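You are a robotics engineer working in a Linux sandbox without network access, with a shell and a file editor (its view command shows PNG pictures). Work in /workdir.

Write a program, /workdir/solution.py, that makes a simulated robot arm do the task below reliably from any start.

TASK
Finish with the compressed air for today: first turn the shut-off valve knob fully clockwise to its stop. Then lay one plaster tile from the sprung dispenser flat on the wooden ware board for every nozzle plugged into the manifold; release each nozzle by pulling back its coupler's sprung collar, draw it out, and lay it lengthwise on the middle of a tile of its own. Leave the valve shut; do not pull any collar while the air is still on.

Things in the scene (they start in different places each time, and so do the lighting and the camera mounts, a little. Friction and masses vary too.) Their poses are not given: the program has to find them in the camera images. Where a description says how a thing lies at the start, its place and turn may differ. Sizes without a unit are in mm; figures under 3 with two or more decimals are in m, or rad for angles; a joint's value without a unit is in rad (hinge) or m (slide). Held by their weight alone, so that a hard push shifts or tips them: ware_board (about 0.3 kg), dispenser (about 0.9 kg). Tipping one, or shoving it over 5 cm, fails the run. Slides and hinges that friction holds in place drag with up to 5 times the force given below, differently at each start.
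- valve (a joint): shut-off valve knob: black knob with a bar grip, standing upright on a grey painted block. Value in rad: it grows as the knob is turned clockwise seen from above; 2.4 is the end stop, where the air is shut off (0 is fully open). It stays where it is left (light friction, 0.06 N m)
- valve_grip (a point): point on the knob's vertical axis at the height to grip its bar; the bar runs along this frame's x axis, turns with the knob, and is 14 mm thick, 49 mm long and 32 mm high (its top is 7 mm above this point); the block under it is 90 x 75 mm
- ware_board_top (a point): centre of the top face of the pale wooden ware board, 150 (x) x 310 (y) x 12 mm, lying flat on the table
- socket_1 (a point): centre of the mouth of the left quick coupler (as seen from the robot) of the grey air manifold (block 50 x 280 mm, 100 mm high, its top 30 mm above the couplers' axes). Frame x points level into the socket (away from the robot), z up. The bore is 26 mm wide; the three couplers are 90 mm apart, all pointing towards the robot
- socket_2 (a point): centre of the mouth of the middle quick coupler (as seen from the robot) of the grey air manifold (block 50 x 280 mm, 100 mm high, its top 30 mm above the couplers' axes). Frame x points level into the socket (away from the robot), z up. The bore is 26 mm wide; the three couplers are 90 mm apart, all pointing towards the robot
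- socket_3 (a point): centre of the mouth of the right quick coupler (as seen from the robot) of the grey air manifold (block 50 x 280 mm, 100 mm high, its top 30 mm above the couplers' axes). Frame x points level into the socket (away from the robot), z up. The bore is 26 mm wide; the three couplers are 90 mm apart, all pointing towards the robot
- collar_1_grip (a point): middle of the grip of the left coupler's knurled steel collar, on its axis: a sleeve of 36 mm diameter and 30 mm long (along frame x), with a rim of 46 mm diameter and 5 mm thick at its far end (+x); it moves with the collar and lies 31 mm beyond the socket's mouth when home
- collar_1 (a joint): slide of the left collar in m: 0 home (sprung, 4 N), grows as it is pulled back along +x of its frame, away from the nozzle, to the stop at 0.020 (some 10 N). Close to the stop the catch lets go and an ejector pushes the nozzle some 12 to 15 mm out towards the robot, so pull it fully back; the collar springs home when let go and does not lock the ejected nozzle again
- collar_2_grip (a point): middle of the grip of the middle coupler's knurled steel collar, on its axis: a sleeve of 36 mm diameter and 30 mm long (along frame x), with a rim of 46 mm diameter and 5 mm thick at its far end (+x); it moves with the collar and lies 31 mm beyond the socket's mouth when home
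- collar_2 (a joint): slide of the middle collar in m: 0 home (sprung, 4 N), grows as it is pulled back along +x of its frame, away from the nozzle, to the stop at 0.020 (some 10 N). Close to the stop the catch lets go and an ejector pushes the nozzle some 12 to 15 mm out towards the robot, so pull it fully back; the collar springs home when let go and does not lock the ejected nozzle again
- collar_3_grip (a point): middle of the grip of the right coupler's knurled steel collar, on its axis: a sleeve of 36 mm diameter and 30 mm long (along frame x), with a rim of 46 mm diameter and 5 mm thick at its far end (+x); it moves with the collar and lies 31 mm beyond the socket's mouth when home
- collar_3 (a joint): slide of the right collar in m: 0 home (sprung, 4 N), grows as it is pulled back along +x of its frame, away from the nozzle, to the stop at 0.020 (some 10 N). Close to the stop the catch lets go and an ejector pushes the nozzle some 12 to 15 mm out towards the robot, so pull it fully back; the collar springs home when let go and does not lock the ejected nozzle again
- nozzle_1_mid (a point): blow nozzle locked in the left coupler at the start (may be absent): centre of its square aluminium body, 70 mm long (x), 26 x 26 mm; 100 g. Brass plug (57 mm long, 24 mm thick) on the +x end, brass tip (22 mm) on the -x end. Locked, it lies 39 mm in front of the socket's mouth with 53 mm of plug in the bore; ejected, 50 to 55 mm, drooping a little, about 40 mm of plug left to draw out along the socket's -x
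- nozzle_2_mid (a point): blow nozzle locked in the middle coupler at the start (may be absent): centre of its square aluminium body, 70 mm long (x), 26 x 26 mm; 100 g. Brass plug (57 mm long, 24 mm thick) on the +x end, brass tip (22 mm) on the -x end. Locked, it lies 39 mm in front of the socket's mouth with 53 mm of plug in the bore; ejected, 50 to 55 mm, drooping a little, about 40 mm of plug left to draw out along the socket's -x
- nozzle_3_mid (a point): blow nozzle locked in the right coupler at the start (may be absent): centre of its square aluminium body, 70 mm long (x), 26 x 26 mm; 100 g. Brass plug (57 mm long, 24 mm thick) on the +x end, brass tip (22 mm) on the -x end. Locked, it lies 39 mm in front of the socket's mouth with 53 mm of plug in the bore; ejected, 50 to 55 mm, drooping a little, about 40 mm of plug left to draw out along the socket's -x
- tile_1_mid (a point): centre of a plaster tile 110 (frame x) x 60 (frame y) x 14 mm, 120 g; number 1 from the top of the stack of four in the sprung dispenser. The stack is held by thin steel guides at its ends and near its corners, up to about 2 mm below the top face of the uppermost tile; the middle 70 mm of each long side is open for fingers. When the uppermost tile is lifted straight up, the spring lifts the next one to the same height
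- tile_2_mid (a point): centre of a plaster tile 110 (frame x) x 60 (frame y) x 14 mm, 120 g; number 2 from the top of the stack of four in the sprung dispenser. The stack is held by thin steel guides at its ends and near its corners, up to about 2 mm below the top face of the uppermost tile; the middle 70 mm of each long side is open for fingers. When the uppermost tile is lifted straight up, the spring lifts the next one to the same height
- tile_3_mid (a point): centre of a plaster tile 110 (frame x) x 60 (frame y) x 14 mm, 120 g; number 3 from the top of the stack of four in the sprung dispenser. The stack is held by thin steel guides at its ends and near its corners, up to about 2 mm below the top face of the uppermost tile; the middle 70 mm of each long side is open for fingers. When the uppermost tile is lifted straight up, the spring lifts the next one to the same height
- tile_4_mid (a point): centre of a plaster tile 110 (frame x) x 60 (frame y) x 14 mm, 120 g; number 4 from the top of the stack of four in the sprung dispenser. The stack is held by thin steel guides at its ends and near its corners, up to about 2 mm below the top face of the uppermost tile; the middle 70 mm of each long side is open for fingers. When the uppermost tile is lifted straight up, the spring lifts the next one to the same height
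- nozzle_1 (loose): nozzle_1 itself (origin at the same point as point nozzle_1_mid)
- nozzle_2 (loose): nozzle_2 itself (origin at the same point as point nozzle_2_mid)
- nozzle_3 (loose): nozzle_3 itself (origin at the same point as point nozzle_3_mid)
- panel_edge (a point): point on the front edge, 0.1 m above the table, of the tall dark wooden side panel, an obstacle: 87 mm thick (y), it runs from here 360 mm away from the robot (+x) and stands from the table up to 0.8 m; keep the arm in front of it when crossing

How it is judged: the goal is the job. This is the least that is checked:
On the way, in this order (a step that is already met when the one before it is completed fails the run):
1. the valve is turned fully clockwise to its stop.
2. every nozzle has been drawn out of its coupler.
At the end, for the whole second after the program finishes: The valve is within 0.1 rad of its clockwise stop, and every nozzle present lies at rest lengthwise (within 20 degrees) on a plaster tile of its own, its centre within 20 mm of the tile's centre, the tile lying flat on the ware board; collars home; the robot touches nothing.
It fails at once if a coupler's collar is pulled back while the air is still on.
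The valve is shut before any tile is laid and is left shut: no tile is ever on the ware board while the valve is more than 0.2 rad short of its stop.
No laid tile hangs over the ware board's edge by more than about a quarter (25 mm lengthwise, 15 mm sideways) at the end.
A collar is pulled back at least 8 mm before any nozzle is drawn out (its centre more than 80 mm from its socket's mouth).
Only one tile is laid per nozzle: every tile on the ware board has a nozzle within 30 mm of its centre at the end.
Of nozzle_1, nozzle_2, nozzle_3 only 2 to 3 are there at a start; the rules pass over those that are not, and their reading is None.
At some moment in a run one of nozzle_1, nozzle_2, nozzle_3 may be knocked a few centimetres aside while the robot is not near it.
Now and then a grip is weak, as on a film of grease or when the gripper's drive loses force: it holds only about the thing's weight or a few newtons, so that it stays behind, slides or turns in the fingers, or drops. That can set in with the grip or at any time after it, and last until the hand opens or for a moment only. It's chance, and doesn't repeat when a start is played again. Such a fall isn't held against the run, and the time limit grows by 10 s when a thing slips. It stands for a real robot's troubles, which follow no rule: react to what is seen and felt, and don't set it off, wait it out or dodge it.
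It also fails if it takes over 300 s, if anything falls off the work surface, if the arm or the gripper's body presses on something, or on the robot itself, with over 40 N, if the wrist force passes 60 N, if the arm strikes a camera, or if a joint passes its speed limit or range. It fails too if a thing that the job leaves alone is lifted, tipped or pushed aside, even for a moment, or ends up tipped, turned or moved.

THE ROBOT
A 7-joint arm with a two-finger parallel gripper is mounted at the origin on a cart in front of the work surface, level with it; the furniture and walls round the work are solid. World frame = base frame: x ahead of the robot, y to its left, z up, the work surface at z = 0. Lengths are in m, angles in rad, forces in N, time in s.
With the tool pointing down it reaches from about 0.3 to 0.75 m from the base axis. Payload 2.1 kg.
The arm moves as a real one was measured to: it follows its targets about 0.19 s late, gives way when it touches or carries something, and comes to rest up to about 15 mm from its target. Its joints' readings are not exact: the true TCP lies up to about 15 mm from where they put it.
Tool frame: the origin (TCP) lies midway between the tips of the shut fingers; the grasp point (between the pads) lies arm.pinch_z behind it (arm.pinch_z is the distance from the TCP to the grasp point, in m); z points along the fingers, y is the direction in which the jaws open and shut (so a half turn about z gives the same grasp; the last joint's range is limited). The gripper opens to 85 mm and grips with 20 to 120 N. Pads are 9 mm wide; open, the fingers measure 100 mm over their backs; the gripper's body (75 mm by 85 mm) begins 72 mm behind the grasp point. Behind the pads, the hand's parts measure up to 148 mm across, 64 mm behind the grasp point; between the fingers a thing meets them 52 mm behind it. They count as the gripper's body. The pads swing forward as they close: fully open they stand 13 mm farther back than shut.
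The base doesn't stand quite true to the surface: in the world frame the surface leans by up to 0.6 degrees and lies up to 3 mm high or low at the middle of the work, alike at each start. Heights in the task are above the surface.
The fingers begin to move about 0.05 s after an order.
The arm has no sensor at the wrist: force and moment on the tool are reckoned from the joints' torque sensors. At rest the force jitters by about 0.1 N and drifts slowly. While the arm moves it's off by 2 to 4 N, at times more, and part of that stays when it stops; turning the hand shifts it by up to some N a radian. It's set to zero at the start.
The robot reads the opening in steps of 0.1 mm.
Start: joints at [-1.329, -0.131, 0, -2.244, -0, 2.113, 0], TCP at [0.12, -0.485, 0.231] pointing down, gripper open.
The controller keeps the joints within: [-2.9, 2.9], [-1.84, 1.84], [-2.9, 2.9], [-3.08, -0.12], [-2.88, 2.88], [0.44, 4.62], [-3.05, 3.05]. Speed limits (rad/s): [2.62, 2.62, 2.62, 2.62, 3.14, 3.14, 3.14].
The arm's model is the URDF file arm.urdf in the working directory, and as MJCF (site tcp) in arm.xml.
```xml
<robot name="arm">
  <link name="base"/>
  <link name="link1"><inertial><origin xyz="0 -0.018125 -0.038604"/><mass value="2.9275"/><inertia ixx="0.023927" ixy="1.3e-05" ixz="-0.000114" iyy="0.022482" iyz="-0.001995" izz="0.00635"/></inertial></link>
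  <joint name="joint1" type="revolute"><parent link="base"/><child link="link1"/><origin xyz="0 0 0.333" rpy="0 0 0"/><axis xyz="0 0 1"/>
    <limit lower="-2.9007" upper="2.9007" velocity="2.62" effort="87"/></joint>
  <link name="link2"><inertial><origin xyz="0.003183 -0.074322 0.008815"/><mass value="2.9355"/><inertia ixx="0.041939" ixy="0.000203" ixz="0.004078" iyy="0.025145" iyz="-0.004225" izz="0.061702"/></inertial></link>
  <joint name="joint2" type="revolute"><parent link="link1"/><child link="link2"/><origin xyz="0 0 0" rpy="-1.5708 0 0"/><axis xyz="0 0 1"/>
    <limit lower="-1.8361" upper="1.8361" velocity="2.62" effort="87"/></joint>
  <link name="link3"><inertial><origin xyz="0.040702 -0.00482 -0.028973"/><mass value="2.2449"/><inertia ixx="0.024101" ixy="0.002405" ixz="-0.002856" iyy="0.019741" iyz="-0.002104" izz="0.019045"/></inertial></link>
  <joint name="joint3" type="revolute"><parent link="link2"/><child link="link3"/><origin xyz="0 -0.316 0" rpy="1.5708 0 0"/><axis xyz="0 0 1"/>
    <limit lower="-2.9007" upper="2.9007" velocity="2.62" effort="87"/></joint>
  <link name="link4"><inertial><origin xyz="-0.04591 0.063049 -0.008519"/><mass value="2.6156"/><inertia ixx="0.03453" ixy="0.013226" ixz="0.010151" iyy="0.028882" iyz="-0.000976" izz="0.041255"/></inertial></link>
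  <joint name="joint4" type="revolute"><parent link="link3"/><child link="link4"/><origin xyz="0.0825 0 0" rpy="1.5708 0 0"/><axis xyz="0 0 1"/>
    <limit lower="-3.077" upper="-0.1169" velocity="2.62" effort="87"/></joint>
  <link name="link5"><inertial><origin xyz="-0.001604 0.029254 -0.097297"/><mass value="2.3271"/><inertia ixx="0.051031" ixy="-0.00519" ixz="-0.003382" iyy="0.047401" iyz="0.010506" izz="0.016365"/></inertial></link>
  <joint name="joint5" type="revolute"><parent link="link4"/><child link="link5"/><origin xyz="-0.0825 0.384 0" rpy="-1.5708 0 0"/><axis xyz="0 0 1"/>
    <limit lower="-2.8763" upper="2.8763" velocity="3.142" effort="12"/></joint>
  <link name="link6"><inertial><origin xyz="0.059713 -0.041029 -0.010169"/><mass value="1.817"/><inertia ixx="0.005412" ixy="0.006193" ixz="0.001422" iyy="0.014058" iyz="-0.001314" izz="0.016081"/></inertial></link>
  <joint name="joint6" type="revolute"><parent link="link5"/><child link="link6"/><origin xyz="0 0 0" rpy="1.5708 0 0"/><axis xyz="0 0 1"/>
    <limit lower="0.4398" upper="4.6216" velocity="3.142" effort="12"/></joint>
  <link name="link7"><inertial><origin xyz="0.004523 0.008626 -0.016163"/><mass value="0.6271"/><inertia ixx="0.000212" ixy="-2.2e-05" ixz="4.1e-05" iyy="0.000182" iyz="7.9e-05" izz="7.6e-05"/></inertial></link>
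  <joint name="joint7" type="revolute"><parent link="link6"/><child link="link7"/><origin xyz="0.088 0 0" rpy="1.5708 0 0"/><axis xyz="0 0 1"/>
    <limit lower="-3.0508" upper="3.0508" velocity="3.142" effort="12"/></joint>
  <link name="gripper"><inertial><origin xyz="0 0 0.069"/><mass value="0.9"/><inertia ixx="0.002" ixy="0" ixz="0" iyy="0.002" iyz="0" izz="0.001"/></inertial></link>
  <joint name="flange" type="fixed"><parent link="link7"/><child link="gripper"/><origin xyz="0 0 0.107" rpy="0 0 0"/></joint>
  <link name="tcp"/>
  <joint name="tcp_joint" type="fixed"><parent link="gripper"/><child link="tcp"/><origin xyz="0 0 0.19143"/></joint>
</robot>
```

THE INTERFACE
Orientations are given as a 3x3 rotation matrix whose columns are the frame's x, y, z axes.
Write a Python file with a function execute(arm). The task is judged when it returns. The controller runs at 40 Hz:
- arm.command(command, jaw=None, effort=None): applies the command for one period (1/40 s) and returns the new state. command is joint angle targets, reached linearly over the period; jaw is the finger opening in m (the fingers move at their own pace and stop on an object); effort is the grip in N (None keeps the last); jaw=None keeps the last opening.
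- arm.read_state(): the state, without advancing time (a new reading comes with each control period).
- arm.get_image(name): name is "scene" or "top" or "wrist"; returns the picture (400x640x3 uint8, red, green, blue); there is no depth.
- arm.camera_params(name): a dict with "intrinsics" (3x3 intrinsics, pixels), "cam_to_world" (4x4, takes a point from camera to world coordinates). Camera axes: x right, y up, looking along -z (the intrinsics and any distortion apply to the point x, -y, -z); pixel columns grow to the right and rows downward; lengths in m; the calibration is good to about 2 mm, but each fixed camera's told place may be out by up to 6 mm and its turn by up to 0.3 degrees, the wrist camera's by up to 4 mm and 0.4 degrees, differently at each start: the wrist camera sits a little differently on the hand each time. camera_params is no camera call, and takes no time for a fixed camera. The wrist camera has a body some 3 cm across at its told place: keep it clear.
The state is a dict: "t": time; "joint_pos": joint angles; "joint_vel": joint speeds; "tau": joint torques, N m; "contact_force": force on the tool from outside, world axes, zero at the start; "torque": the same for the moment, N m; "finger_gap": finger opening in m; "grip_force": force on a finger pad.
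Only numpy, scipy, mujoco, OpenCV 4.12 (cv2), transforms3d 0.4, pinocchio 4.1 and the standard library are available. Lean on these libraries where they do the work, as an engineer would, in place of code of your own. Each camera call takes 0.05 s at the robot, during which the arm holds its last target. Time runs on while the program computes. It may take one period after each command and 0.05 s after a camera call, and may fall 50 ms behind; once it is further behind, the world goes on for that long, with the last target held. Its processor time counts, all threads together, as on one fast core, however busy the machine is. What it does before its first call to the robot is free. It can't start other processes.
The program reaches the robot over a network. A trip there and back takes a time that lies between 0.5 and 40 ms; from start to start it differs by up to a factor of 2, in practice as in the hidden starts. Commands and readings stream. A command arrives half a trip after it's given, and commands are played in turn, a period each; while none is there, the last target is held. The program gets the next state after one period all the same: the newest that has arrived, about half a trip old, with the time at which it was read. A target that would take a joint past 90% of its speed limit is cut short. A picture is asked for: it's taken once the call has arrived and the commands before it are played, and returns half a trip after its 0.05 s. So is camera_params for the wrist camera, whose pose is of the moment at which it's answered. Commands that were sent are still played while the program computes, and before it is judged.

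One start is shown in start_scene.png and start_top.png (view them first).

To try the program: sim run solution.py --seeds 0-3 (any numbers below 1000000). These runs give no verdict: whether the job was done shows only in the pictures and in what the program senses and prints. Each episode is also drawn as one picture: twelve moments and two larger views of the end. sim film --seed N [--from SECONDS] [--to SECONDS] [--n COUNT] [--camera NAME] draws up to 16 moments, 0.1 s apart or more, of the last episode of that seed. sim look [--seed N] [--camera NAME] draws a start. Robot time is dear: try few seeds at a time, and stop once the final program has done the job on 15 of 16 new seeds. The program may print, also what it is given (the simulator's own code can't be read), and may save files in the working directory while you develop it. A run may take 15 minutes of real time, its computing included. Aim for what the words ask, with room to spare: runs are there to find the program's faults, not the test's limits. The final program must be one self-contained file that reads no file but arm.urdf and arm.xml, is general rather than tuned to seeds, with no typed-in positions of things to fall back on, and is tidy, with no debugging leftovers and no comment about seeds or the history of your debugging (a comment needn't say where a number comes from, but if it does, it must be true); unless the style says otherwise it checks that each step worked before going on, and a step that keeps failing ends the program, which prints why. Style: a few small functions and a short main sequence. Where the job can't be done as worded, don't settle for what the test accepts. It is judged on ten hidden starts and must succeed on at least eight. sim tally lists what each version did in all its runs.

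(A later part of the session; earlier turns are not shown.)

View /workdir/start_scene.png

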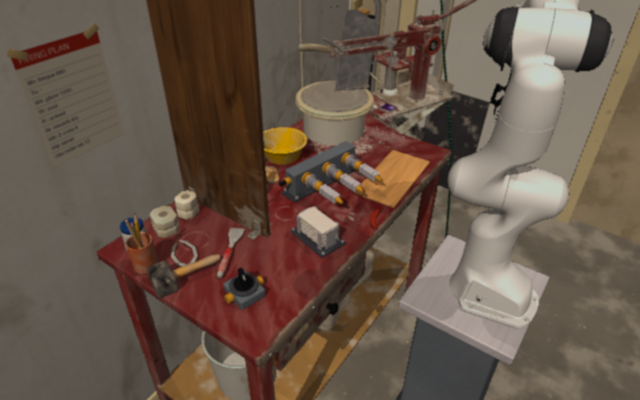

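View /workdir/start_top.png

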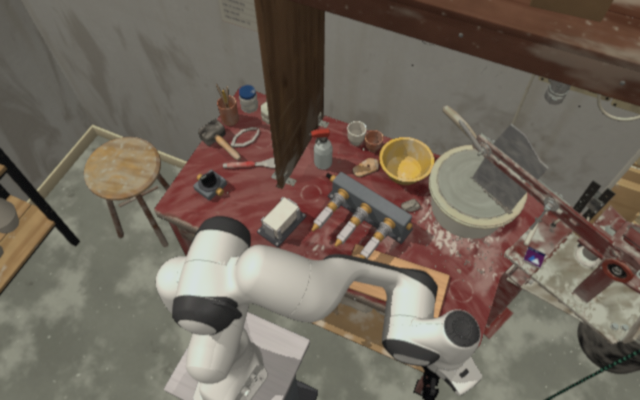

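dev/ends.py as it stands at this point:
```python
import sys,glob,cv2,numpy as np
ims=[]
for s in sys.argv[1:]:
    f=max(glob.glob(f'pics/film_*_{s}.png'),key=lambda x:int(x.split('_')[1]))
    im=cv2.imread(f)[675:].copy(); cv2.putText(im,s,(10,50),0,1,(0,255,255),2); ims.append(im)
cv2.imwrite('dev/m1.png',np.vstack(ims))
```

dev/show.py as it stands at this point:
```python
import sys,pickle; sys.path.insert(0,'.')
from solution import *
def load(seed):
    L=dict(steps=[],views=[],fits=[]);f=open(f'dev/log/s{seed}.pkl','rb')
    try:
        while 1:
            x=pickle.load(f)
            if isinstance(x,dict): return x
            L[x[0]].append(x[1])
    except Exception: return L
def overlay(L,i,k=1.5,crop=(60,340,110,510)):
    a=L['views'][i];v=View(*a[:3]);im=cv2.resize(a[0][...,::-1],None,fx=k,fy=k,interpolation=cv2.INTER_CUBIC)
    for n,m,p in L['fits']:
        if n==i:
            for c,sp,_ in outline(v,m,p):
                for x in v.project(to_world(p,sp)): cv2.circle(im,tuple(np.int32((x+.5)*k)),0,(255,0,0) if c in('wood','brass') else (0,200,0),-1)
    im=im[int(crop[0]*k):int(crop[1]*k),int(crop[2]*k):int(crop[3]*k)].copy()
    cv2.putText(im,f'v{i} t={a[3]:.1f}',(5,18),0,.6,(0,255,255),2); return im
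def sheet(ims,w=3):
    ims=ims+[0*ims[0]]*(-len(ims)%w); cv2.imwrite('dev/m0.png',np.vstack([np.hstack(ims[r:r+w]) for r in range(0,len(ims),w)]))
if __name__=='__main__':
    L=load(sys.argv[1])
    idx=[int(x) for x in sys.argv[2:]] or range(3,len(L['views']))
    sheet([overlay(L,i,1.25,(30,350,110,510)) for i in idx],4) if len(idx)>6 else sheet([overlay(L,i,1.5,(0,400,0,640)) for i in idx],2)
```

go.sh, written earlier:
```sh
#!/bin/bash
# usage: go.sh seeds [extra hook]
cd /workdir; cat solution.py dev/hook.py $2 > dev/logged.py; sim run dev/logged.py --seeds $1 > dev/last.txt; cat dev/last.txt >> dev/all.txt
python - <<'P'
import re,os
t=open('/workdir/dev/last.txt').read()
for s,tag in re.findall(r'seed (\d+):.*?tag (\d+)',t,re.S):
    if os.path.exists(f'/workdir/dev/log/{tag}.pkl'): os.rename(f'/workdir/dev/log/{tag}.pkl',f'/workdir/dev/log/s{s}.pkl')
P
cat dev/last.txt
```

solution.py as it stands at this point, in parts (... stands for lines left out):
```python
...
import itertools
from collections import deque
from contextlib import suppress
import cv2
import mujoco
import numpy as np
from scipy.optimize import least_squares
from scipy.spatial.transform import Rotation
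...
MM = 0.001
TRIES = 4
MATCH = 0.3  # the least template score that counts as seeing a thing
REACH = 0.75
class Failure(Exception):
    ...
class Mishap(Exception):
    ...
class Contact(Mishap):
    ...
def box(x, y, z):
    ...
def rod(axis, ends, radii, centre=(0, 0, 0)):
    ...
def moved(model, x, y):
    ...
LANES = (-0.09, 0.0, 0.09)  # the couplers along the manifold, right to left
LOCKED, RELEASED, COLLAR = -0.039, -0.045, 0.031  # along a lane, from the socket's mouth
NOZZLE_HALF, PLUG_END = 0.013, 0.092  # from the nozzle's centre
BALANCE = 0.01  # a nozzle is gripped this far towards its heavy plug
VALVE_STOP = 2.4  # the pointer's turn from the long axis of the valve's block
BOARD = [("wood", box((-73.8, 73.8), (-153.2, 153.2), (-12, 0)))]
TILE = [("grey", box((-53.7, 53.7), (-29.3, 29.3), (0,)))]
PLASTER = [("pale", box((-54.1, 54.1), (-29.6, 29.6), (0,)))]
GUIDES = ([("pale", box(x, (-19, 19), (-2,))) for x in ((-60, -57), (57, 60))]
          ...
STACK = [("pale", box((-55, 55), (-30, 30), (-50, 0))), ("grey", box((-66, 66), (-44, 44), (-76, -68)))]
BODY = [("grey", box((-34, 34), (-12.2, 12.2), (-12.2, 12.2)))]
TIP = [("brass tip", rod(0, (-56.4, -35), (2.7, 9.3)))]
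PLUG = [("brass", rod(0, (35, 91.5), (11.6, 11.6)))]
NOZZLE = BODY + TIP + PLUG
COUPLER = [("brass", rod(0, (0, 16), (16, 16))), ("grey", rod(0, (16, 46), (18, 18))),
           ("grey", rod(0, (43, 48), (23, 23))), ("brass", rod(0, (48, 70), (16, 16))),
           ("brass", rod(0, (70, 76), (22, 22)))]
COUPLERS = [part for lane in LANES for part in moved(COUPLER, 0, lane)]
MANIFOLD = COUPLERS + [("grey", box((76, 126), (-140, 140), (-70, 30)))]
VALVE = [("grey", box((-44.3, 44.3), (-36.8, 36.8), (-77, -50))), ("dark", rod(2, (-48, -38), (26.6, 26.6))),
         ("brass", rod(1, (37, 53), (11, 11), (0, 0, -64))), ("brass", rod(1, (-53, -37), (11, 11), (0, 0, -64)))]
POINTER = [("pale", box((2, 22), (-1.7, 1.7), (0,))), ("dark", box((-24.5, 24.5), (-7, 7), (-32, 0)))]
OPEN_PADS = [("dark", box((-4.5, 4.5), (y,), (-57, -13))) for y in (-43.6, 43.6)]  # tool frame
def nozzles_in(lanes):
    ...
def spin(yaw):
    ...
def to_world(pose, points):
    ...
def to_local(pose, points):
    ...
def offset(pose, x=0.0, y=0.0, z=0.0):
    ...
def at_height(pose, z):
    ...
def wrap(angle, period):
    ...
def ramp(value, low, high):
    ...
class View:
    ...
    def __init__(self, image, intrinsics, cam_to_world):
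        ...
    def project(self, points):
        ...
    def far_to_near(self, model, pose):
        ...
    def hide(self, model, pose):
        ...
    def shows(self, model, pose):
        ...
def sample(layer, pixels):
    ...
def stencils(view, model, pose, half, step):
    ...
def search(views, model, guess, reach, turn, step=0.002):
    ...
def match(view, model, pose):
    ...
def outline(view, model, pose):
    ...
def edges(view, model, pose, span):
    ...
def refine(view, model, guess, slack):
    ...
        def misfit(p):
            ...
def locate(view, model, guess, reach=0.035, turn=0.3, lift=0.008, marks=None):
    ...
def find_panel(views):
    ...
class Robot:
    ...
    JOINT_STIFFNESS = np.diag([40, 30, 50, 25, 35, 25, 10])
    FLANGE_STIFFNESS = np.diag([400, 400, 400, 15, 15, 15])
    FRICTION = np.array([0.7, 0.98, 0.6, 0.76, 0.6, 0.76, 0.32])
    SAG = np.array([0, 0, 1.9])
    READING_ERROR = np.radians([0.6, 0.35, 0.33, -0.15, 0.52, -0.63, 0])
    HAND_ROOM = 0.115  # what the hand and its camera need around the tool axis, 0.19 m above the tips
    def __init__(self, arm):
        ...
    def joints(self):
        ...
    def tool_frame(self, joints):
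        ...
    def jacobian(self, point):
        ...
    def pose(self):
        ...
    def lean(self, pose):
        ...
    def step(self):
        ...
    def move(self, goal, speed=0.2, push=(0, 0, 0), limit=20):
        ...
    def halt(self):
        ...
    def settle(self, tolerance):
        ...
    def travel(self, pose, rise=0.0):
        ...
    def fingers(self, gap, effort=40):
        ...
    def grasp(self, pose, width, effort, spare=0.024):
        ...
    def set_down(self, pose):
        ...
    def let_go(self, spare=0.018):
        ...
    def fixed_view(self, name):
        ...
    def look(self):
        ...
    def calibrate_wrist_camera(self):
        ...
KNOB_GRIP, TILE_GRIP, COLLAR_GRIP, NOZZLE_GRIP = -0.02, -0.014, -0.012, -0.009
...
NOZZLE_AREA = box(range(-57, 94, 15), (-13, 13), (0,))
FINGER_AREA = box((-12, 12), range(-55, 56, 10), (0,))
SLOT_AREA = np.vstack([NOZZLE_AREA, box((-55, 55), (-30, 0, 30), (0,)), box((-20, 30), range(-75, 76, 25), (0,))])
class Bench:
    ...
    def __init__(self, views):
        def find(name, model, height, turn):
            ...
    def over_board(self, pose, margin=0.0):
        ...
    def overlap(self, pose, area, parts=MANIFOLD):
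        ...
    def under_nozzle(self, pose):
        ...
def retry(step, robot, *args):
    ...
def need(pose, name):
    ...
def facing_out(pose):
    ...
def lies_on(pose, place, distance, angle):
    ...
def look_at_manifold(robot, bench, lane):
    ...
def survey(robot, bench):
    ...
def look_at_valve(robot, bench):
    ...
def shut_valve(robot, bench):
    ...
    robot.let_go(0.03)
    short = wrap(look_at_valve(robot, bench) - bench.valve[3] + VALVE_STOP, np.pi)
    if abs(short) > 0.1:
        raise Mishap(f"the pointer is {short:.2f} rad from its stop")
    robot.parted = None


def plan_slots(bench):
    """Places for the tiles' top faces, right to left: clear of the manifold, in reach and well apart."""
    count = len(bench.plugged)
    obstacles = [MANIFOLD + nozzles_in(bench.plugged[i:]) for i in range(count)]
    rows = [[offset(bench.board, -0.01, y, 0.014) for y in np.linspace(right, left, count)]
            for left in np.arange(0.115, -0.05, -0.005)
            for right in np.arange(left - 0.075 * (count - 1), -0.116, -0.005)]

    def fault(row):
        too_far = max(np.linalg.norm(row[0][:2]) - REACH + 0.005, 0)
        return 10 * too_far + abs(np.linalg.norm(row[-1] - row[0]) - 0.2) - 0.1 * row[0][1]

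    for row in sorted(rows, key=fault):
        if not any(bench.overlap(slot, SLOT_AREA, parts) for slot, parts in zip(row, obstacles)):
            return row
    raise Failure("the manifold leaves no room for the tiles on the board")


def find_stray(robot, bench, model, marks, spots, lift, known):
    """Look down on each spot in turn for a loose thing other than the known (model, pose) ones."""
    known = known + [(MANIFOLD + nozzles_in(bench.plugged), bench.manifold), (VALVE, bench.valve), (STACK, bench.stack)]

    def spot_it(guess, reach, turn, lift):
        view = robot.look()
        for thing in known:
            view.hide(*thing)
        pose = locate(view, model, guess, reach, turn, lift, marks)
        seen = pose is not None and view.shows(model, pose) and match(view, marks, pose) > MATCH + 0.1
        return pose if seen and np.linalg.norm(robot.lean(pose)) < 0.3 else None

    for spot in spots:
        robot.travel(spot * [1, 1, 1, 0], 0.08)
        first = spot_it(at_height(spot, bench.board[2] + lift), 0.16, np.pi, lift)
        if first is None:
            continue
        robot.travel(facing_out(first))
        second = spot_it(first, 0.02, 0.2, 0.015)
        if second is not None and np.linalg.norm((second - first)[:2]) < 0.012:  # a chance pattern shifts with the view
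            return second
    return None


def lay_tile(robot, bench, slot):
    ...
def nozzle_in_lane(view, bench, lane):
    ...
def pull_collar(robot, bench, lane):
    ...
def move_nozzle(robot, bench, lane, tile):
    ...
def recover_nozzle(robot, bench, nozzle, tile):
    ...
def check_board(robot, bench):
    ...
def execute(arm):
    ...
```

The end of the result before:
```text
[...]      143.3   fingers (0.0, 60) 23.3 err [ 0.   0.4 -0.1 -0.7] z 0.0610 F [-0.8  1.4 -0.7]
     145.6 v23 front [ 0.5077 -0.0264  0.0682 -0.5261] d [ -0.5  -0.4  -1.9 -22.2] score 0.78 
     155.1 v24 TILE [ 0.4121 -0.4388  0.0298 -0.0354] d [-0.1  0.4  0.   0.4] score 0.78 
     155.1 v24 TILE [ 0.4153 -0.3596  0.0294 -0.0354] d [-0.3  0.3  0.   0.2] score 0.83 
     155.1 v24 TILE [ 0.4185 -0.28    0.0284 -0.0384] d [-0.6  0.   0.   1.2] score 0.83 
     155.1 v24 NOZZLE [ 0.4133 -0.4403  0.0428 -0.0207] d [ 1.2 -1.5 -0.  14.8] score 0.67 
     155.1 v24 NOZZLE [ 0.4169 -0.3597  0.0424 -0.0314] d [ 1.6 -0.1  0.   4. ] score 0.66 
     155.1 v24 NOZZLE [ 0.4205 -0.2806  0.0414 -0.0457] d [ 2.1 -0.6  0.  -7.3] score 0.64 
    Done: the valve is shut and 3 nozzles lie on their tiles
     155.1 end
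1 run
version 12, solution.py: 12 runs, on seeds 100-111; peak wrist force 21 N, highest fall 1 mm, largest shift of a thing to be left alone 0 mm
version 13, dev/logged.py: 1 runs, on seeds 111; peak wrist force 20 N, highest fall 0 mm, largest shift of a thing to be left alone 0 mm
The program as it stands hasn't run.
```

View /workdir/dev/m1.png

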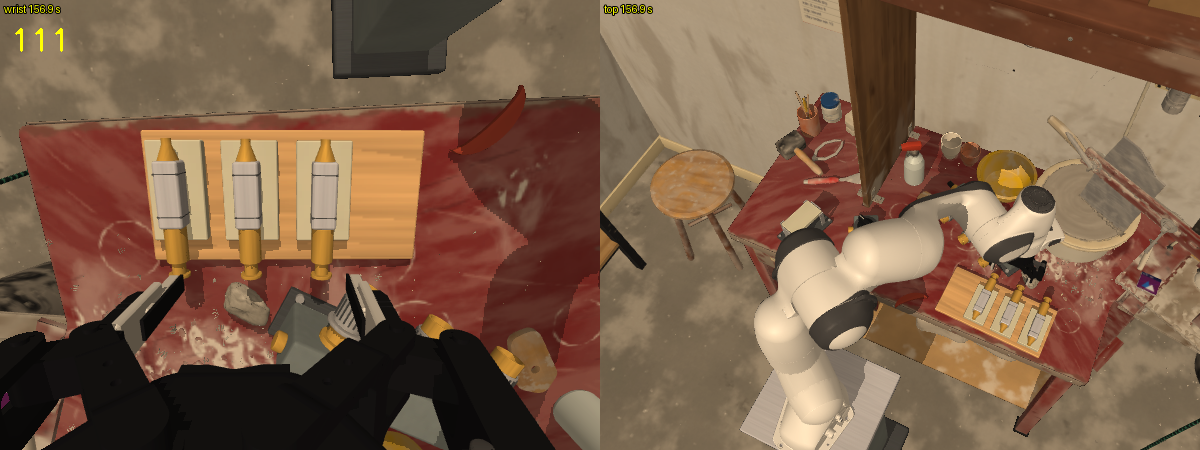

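```bash
cd /workdir && cat > dev/t9.py <<'P'
import sys,time; sys.path[:0]=['.','dev']
import numpy as np, solution as N
np.set_printoptions(precision=3,suppress=True)
rng=np.random.default_rng(1); n=0; res=[]
def ok(B,x,end):
    obs=[N.MANIFOLD+N.nozzles_in(B.plugged[i:]) for i in range(3)]
    ys=np.arange(-end,.116,.005); last=-1
    for i in range(3):
        c=[y for y in ys if y>=last+.0749 and not B.overlap(N.offset(B.board,x,y),N.SLOT_AREA,obs[i])][:1]
        if not c: return False
        last=c[0]
    return True
while n<700:
    b=np.array([rng.uniform(.42,.58),rng.uniform(-.45,-.27),.014,rng.uniform(-.15,.15)])
    m=np.array([rng.uniform(.46,.61),rng.uniform(-.2,.01),.07,rng.uniform(-.6,.3)])
    P=N.to_local(m,N.to_world(b,N.box(range(-75,76,15),range(-155,156,10),(0,))))
    if ((P[:,0]>.04)&(P[:,0]<.17)&(abs(P[:,1])<.17)).any(): continue
    n+=1
    B=N.Bench.__new__(N.Bench);B.board,B.manifold,B.plugged=b,m,[-.09,0,.09]
    try: N.plan_slots(B)
    except N.Failure: print(b,m,[ok(B,*a) for a in ((-.01,.115),(-.02,.125),(-.03,.13))])
P
python dev/t9.py
```

```text
[ 0.547 -0.278  0.014  0.128] [ 0.581 -0.109  0.07   0.09 ] [False, True, True]
[ 0.511 -0.286  0.014  0.124] [ 0.576 -0.175  0.07  -0.094] [True, True, True]
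[ 0.465 -0.277  0.014 -0.09 ] [ 0.52  -0.176  0.07  -0.091] [False, True, True]
[ 0.502 -0.279  0.014  0.141] [ 0.561 -0.17   0.07  -0.006] [True, True, True]
[ 0.449 -0.289  0.014  0.117] [ 0.487 -0.126  0.07   0.015] [False, True, True]
[ 0.533 -0.349  0.014 -0.004] [ 0.589 -0.19   0.07   0.242] [False, True, True]
[ 0.534 -0.312  0.014  0.108] [ 0.588 -0.141  0.07  -0.1  ] [False, True, True]
[ 0.496 -0.3    0.014 -0.013] [ 0.577 -0.13   0.07  -0.237] [False, True, True]
[ 0.468 -0.299  0.014  0.136] [ 0.565 -0.185  0.07  -0.23 ] [True, True, True]
[ 0.524 -0.274  0.014  0.1  ] [ 0.575 -0.099  0.07  -0.083] [False, True, True]
[ 0.446 -0.323  0.014  0.032] [ 0.495 -0.186  0.07  -0.049] [False, True, True]
[ 0.562 -0.292  0.014  0.053] [ 0.595 -0.158  0.07   0.106] [False, False, True]
[ 0.468 -0.305  0.014  0.066] [ 0.499 -0.155  0.07   0.247] [False, False, True]
[ 0.491 -0.328  0.014  0.133] [ 0.518 -0.199  0.07   0.154] [False, False, True]
[ 0.517 -0.326  0.014 -0.109] [ 0.576 -0.198  0.07  -0.079] [False, True, True]
[ 0.543 -0.356  0.014 -0.085] [ 0.603 -0.192  0.07  -0.029] [False, True, True]
```

```bash
cd /workdir && python - <<'P'
s=open('solution.py').read()
a=s.index('def plan_slots'); b=s.index('def find_stray')
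s=s[:a]+'''def plan_slots(bench):
    """Places for the tiles' top faces, right to left: clear of the manifold, in reach and well apart."""
    count = len(bench.plugged)
    obstacles = [MANIFOLD + nozzles_in(bench.plugged[i:]) for i in range(count)]

    def fault(row):
        too_far = max(np.linalg.norm(row[0][:2]) - REACH + 0.005, 0)
        return 10 * too_far + abs(np.linalg.norm(row[-1] - row[0]) - 0.2) - 0.1 * row[0][1]

    for inset in (0.01, 0):  # from the board's edges
        rows = [[offset(bench.board, inset - 0.02, y, 0.014) for y in np.linspace(right, left, count)]
                for left in np.arange(0.125 - inset, -0.05, -0.005)
                for right in np.arange(left - 0.075 * (count - 1), inset - 0.126, -0.005)]
        for row in sorted(rows, key=fault):
            if not any(bench.overlap(slot, SLOT_AREA, parts) for slot, parts in zip(row, obstacles)):
                return row
    raise Failure("the manifold leaves no room for the tiles on the board")


'''+s[b:]
open('solution.py','w').write(s)
P
python dev/t9.py; awk 'length>120{print FILENAME": "FNR}' solution.py
python - <<'P'
import ast,re
s=open('/workdir/solution.py').read()
names={n.id for n in ast.walk(ast.parse(s)) if isinstance(n,ast.Name) and isinstance(n.ctx,ast.Store)}|{n.name for n in ast.walk(ast.parse(s)) if isinstance(n,(ast.FunctionDef,ast.ClassDef))}
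print('used once:',[n for n in names if len(re.findall(r'\b'+n+r'\b',s))<2])
P
sim run solution.py --seeds 200-203 2>&1 | tee -a dev/val.txt; python dev/ends.py 200 201 202 203
```

View /workdir/dev/m1.png

```text
[ 0.562 -0.292  0.014  0.053] [ 0.595 -0.158  0.07   0.106] [False, False, True]
[ 0.468 -0.305  0.014  0.066] [ 0.499 -0.155  0.07   0.247] [False, False, True]
[ 0.491 -0.328  0.014  0.133] [ 0.518 -0.199  0.07   0.154] [False, False, True]
used once: ['execute']
seed 200: ran (112.89 s, 2.14 s of it while the program computed)
  peaks (forces smoothed over 0.04 s; joint_speed as a share of its limit): {'wrist_N': 20.51, 'joint_speed': 0.54}
  printed:
    Done: the valve is shut and 2 nozzles lie on their tiles
seed 201: ran (108.71 s, 2.12 s of it while the program computed)
  peaks (forces smoothed over 0.04 s; joint_speed as a share of its limit): {'wrist_N': 19.78, 'joint_speed': 0.58}
  printed:
    Done: the valve is shut and 2 nozzles lie on their tiles
seed 202: ran (155.58 s, 2.92 s of it while the program computed)
  peaks (forces smoothed over 0.04 s; joint_speed as a share of its limit): {'wrist_N': 20.59, 'joint_speed': 0.58}
  printed:
    Done: the valve is shut and 3 nozzles lie on their tiles
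seed 203: ran (1.87 s, 0.31 s of it while the program computed)
  peaks (forces smoothed over 0.04 s; joint_speed as a share of its limit): {'wrist_N': 0.07, 'joint_speed': 0.0}
  printed:
    Stopped: the dispenser was not found
seed 200 drawn, picture: /workdir/pics/film_61_200.png
seed 201 drawn, picture: /workdir/pics/film_61_201.png
seed 202 drawn, picture: /workdir/pics/film_61_202.png
4 run
Traceback (most recent call last):
  File "/workdir/dev/ends.py", line 4, in <module>
    f=max(glob.glob(f'pics/film_*_{s}.png'),key=lambda x:int(x.split('_')[1]))
ValueError: max() iterable argument is empty
```

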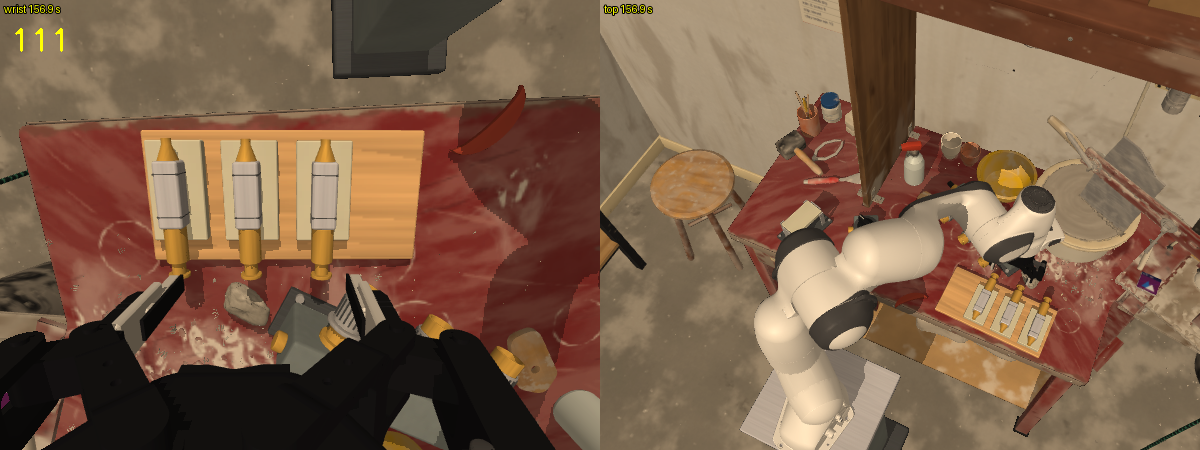

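```bash
cd /workdir && cat dev/p2.py; python dev/ends.py 200 201 202; cp dev/m1.png dev/m2.png; dev/go.sh 203; python - <<'P'
import sys; sys.path[:0]=['.','dev']
from show import *
L=load(203)
ims=[L['views'][i][0][...,::-1] for i in (1,2)]
V=[View(*L['views'][i][:3]) for i in (1,2)]
m=[np.dstack([np.uint8(255*v.masks[k]) for k in ('grey','pale','wood')]) for v in V]
cv2.imwrite('dev/m0.png',cv2.resize(np.vstack([np.hstack(ims),np.hstack(m)]),None,fx=1.5,fy=1.5))
for mod,z,t in ((VALVE,.074,1.57),(STACK,.074,1.57),(MANIFOLD,.07,.8),(BOARD,.012,1.57)): print(search(V,mod,np.array([.5,0,z,0]),(.2,.55),t,.004))
P
```

View /workdir/dev/m0.png

View /workdir/dev/m2.png

```text
import numpy as np, pickle
def execute(arm):
    shots=[(n,arm.get_image(n),arm.camera_params(n),arm.read_state()) for n in ['scene','top','wrist']]
    tag='%05d'%(abs(shots[0][2]['cam_to_world'][:3,3].sum())*1e6%1e5)
    print(tag)
    pickle.dump(shots,open(f'dev/start/{tag}.pkl','wb'))
seed 203: ran (1.77 s, 0.22 s of it while the program computed)
  peaks (forces smoothed over 0.04 s; joint_speed as a share of its limit): {'wrist_N': 0.07, 'joint_speed': 0.0}
  printed:
    tag 33085
    mount [-1.9886  0.9369 -1.3393]
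    Stopped: the dispenser was not found
       0.0 end
1 run
(array([0.512, 0.26 , 0.074, 0.   ]), np.float64(0.3508143723011017))
(array([ 0.472     ,  0.412     ,  0.074     , -0.18470588]), np.float64(0.1944638453423977))
(array([ 0.468, -0.052,  0.07 , -0.1  ]), np.float64(0.38787125051021576))
(array([ 0.532, -0.416,  0.012,  0.   ]), np.float64(0.6121497750282288))
```

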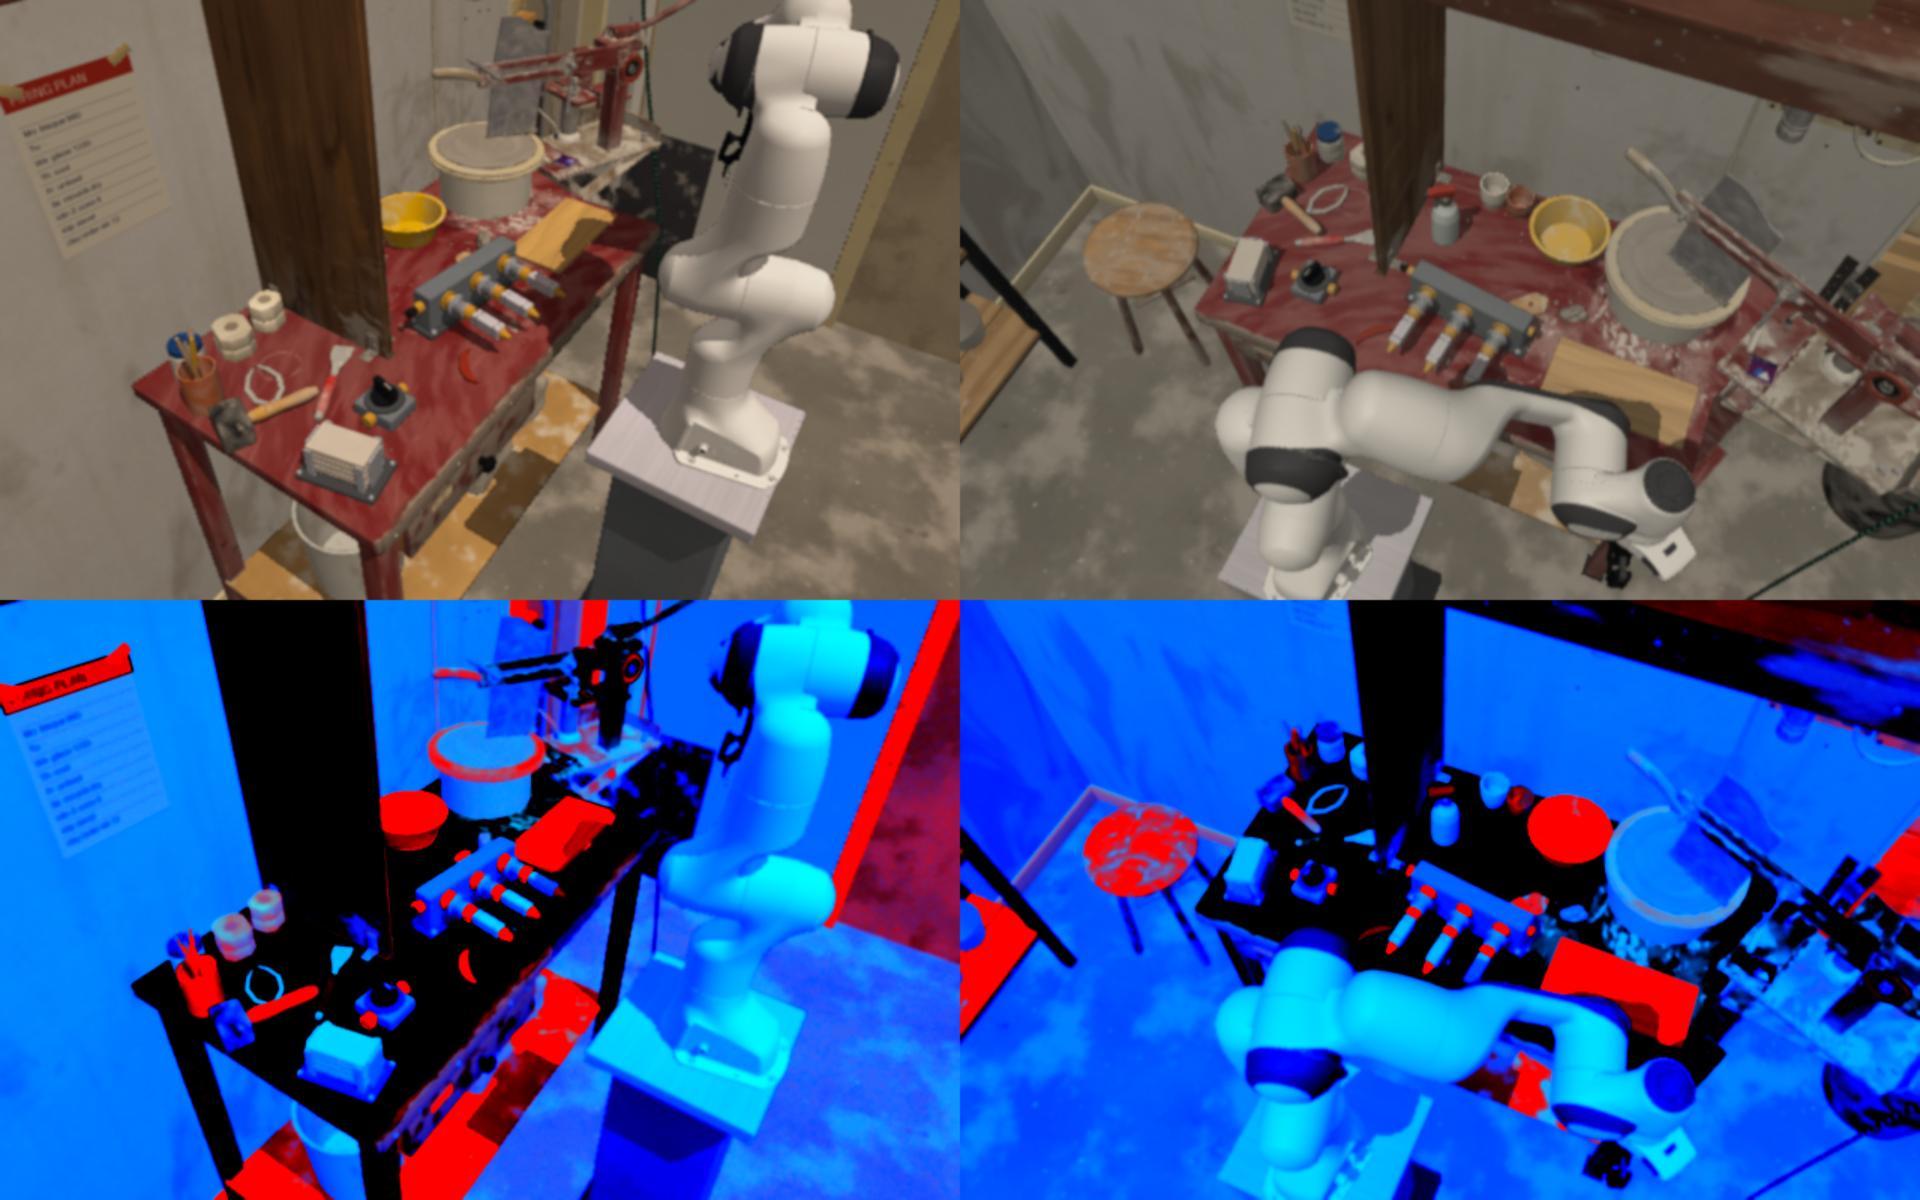

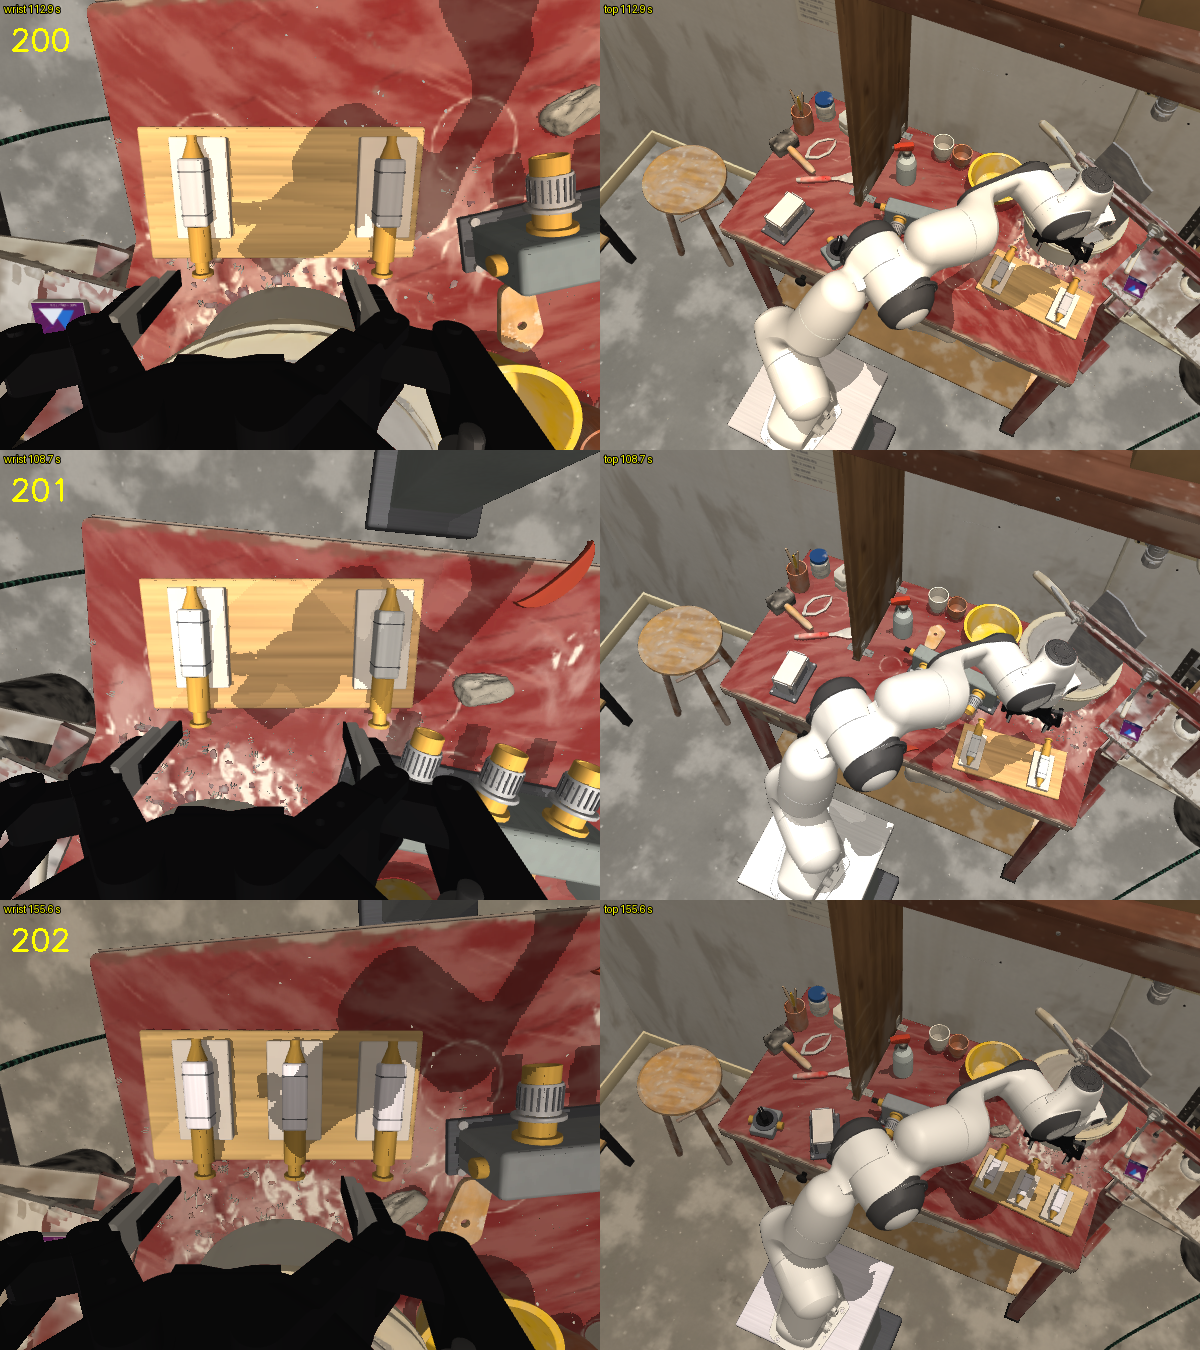

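```bash
cd /workdir && cat > dev/t10.py <<'P'
from show import *
rows=[]
for s in list(range(20))+[203,111]:
    if s<20: sh=pickle.load(open(f'dev/start/s{s}.pkl','rb')); ims=[x[1] for x in sh]
    else: L=load(s); ims=[L['views'][i][0] for i in (1,2,0)]
    print(s,*['%s'%np.percentile(im[...,1],[50,75,95]).astype(int) for im in ims], np.round(np.median(np.log((ims[0][...,1]+8.)/(ims[0][...,2]+8.))),2),np.round(np.median(np.log((ims[1][...,1]+8.)/(ims[1][...,2]+8.))),2),np.round(np.median(np.log((ims[2][...,1]+8.)/(ims[2][...,2]+8.))),2))
for s in (1,2,3,6,7,9,16,19,111):
    L=load(s); print(s,[int(np.percentile(v[0][...,1],75)) for v in L['views']])
P
PYTHONPATH=$PYTHONPATH:dev python dev/t10.py
```

```text
0 [109 119 180] [109 118 188] [125 141 174] 0.08 0.07 0.08
1 [114 121 161] [102 119 177] [141 160 209] 0.15 0.11 0.13
2 [ 96 121 184] [103 126 188] [141 159 206] 0.09 0.08 0.09
3 [100 109 173] [102 119 189] [151 167 219] 0.08 0.06 0.09
4 [100 113 184] [103 125 215] [146 166 231] 0.09 0.06 0.0
5 [101 114 189] [ 91 125 214] [155 174 234] 0.1 0.07 0.04
6 [110 123 185] [ 89 107 179] [124 142 212] 0.05 0.03 0.03
7 [101 112 191] [ 82 113 183] [138 155 214] 0.1 0.06 0.06
8 [110 125 197] [105 126 206] [148 168 234] 0.14 0.09 0.05
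9 [104 125 191] [ 94 125 210] [141 156 200] 0.07 0.06 0.05
10 [121 133 160] [114 125 193] [129 146 185] 0.13 0.08 0.13
11 [ 85 105 157] [103 119 179] [148 167 216] 0.08 0.07 0.08
12 [ 84 101 157] [ 94 129 207] [160 177 218] 0.07 0.06 0.06
13 [102 109 157] [105 121 190] [149 168 215] 0.07 0.07 0.08
14 [113 126 162] [112 124 192] [119 135 167] 0.1 0.08 0.11
15 [ 97 113 170] [100 126 212] [132 149 215] 0.07 0.06 0.01
16 [ 94 115 174] [ 96 127 196] [138 155 208] 0.09 0.06 0.02
17 [113 125 179] [ 89 110 172] [158 176 216] 0.14 0.11 0.15
18 [114 123 187] [101 114 179] [130 144 177] 0.11 0.09 0.12
19 [ 98 106 151] [100 117 182] [158 176 212] 0.11 0.07 0.09
203 [103 123 170] [ 98 110 161] [165 183 222] 0.13 0.1 0.11
111 [ 92 140 154] [102 138 174] [130 151 194] 0.15 0.1 0.15
1 [160, 121, 119, 154, 143, 183, 186, 172, 161, 175, 153, 175, 156, 134, 134, 134, 155, 156, 150, 155, 130, 131, 130, 144, 156]
2 [159, 121, 126, 156, 131, 165, 166, 168, 160, 136, 152, 170, 170, 166, 170, 155, 138, 138, 168, 140, 156, 160, 168, 158, 110, 109, 147, 159]
3 [167, 109, 119, 166, 106, 144, 173, 154, 164, 154, 130, 114, 114, 207, 164, 102, 102, 145, 165]
6 [142, 123, 107, 136, 139, 121, 102, 136, 127, 136, 131, 136, 146, 150, 150, 152, 130, 118, 118, 157, 130, 129, 128, 133, 131]
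7 [155, 112, 113, 152, 161, 108, 109, 133, 158, 136, 136, 153, 126, 148, 134, 135, 136, 150, 144, 146, 140, 144, 150, 153, 143, 150]
9 [156, 125, 125, 146, 159, 111, 115, 160, 150, 164, 138, 153, 153, 132, 143, 164, 137, 132, 132, 132, 142, 136, 136, 169, 142]
16 [155, 115, 127, 152, 140, 165, 164, 169, 161, 169, 167, 152, 167, 167, 154, 154, 175, 151, 124, 125, 140, 120, 151, 160, 146, 151]
19 [176, 106, 117, 178, 138, 104, 104, 199, 173, 201, 159, 201, 136, 120, 121, 209, 173, 136, 134, 204, 173, 165, 165, 207, 173]
111 [151, 140, 138, 143, 171, 105, 105, 164, 147, 165, 138, 145, 145, 159, 144, 164, 138, 160, 160, 145, 145, 160, 161, 118, 146]
```

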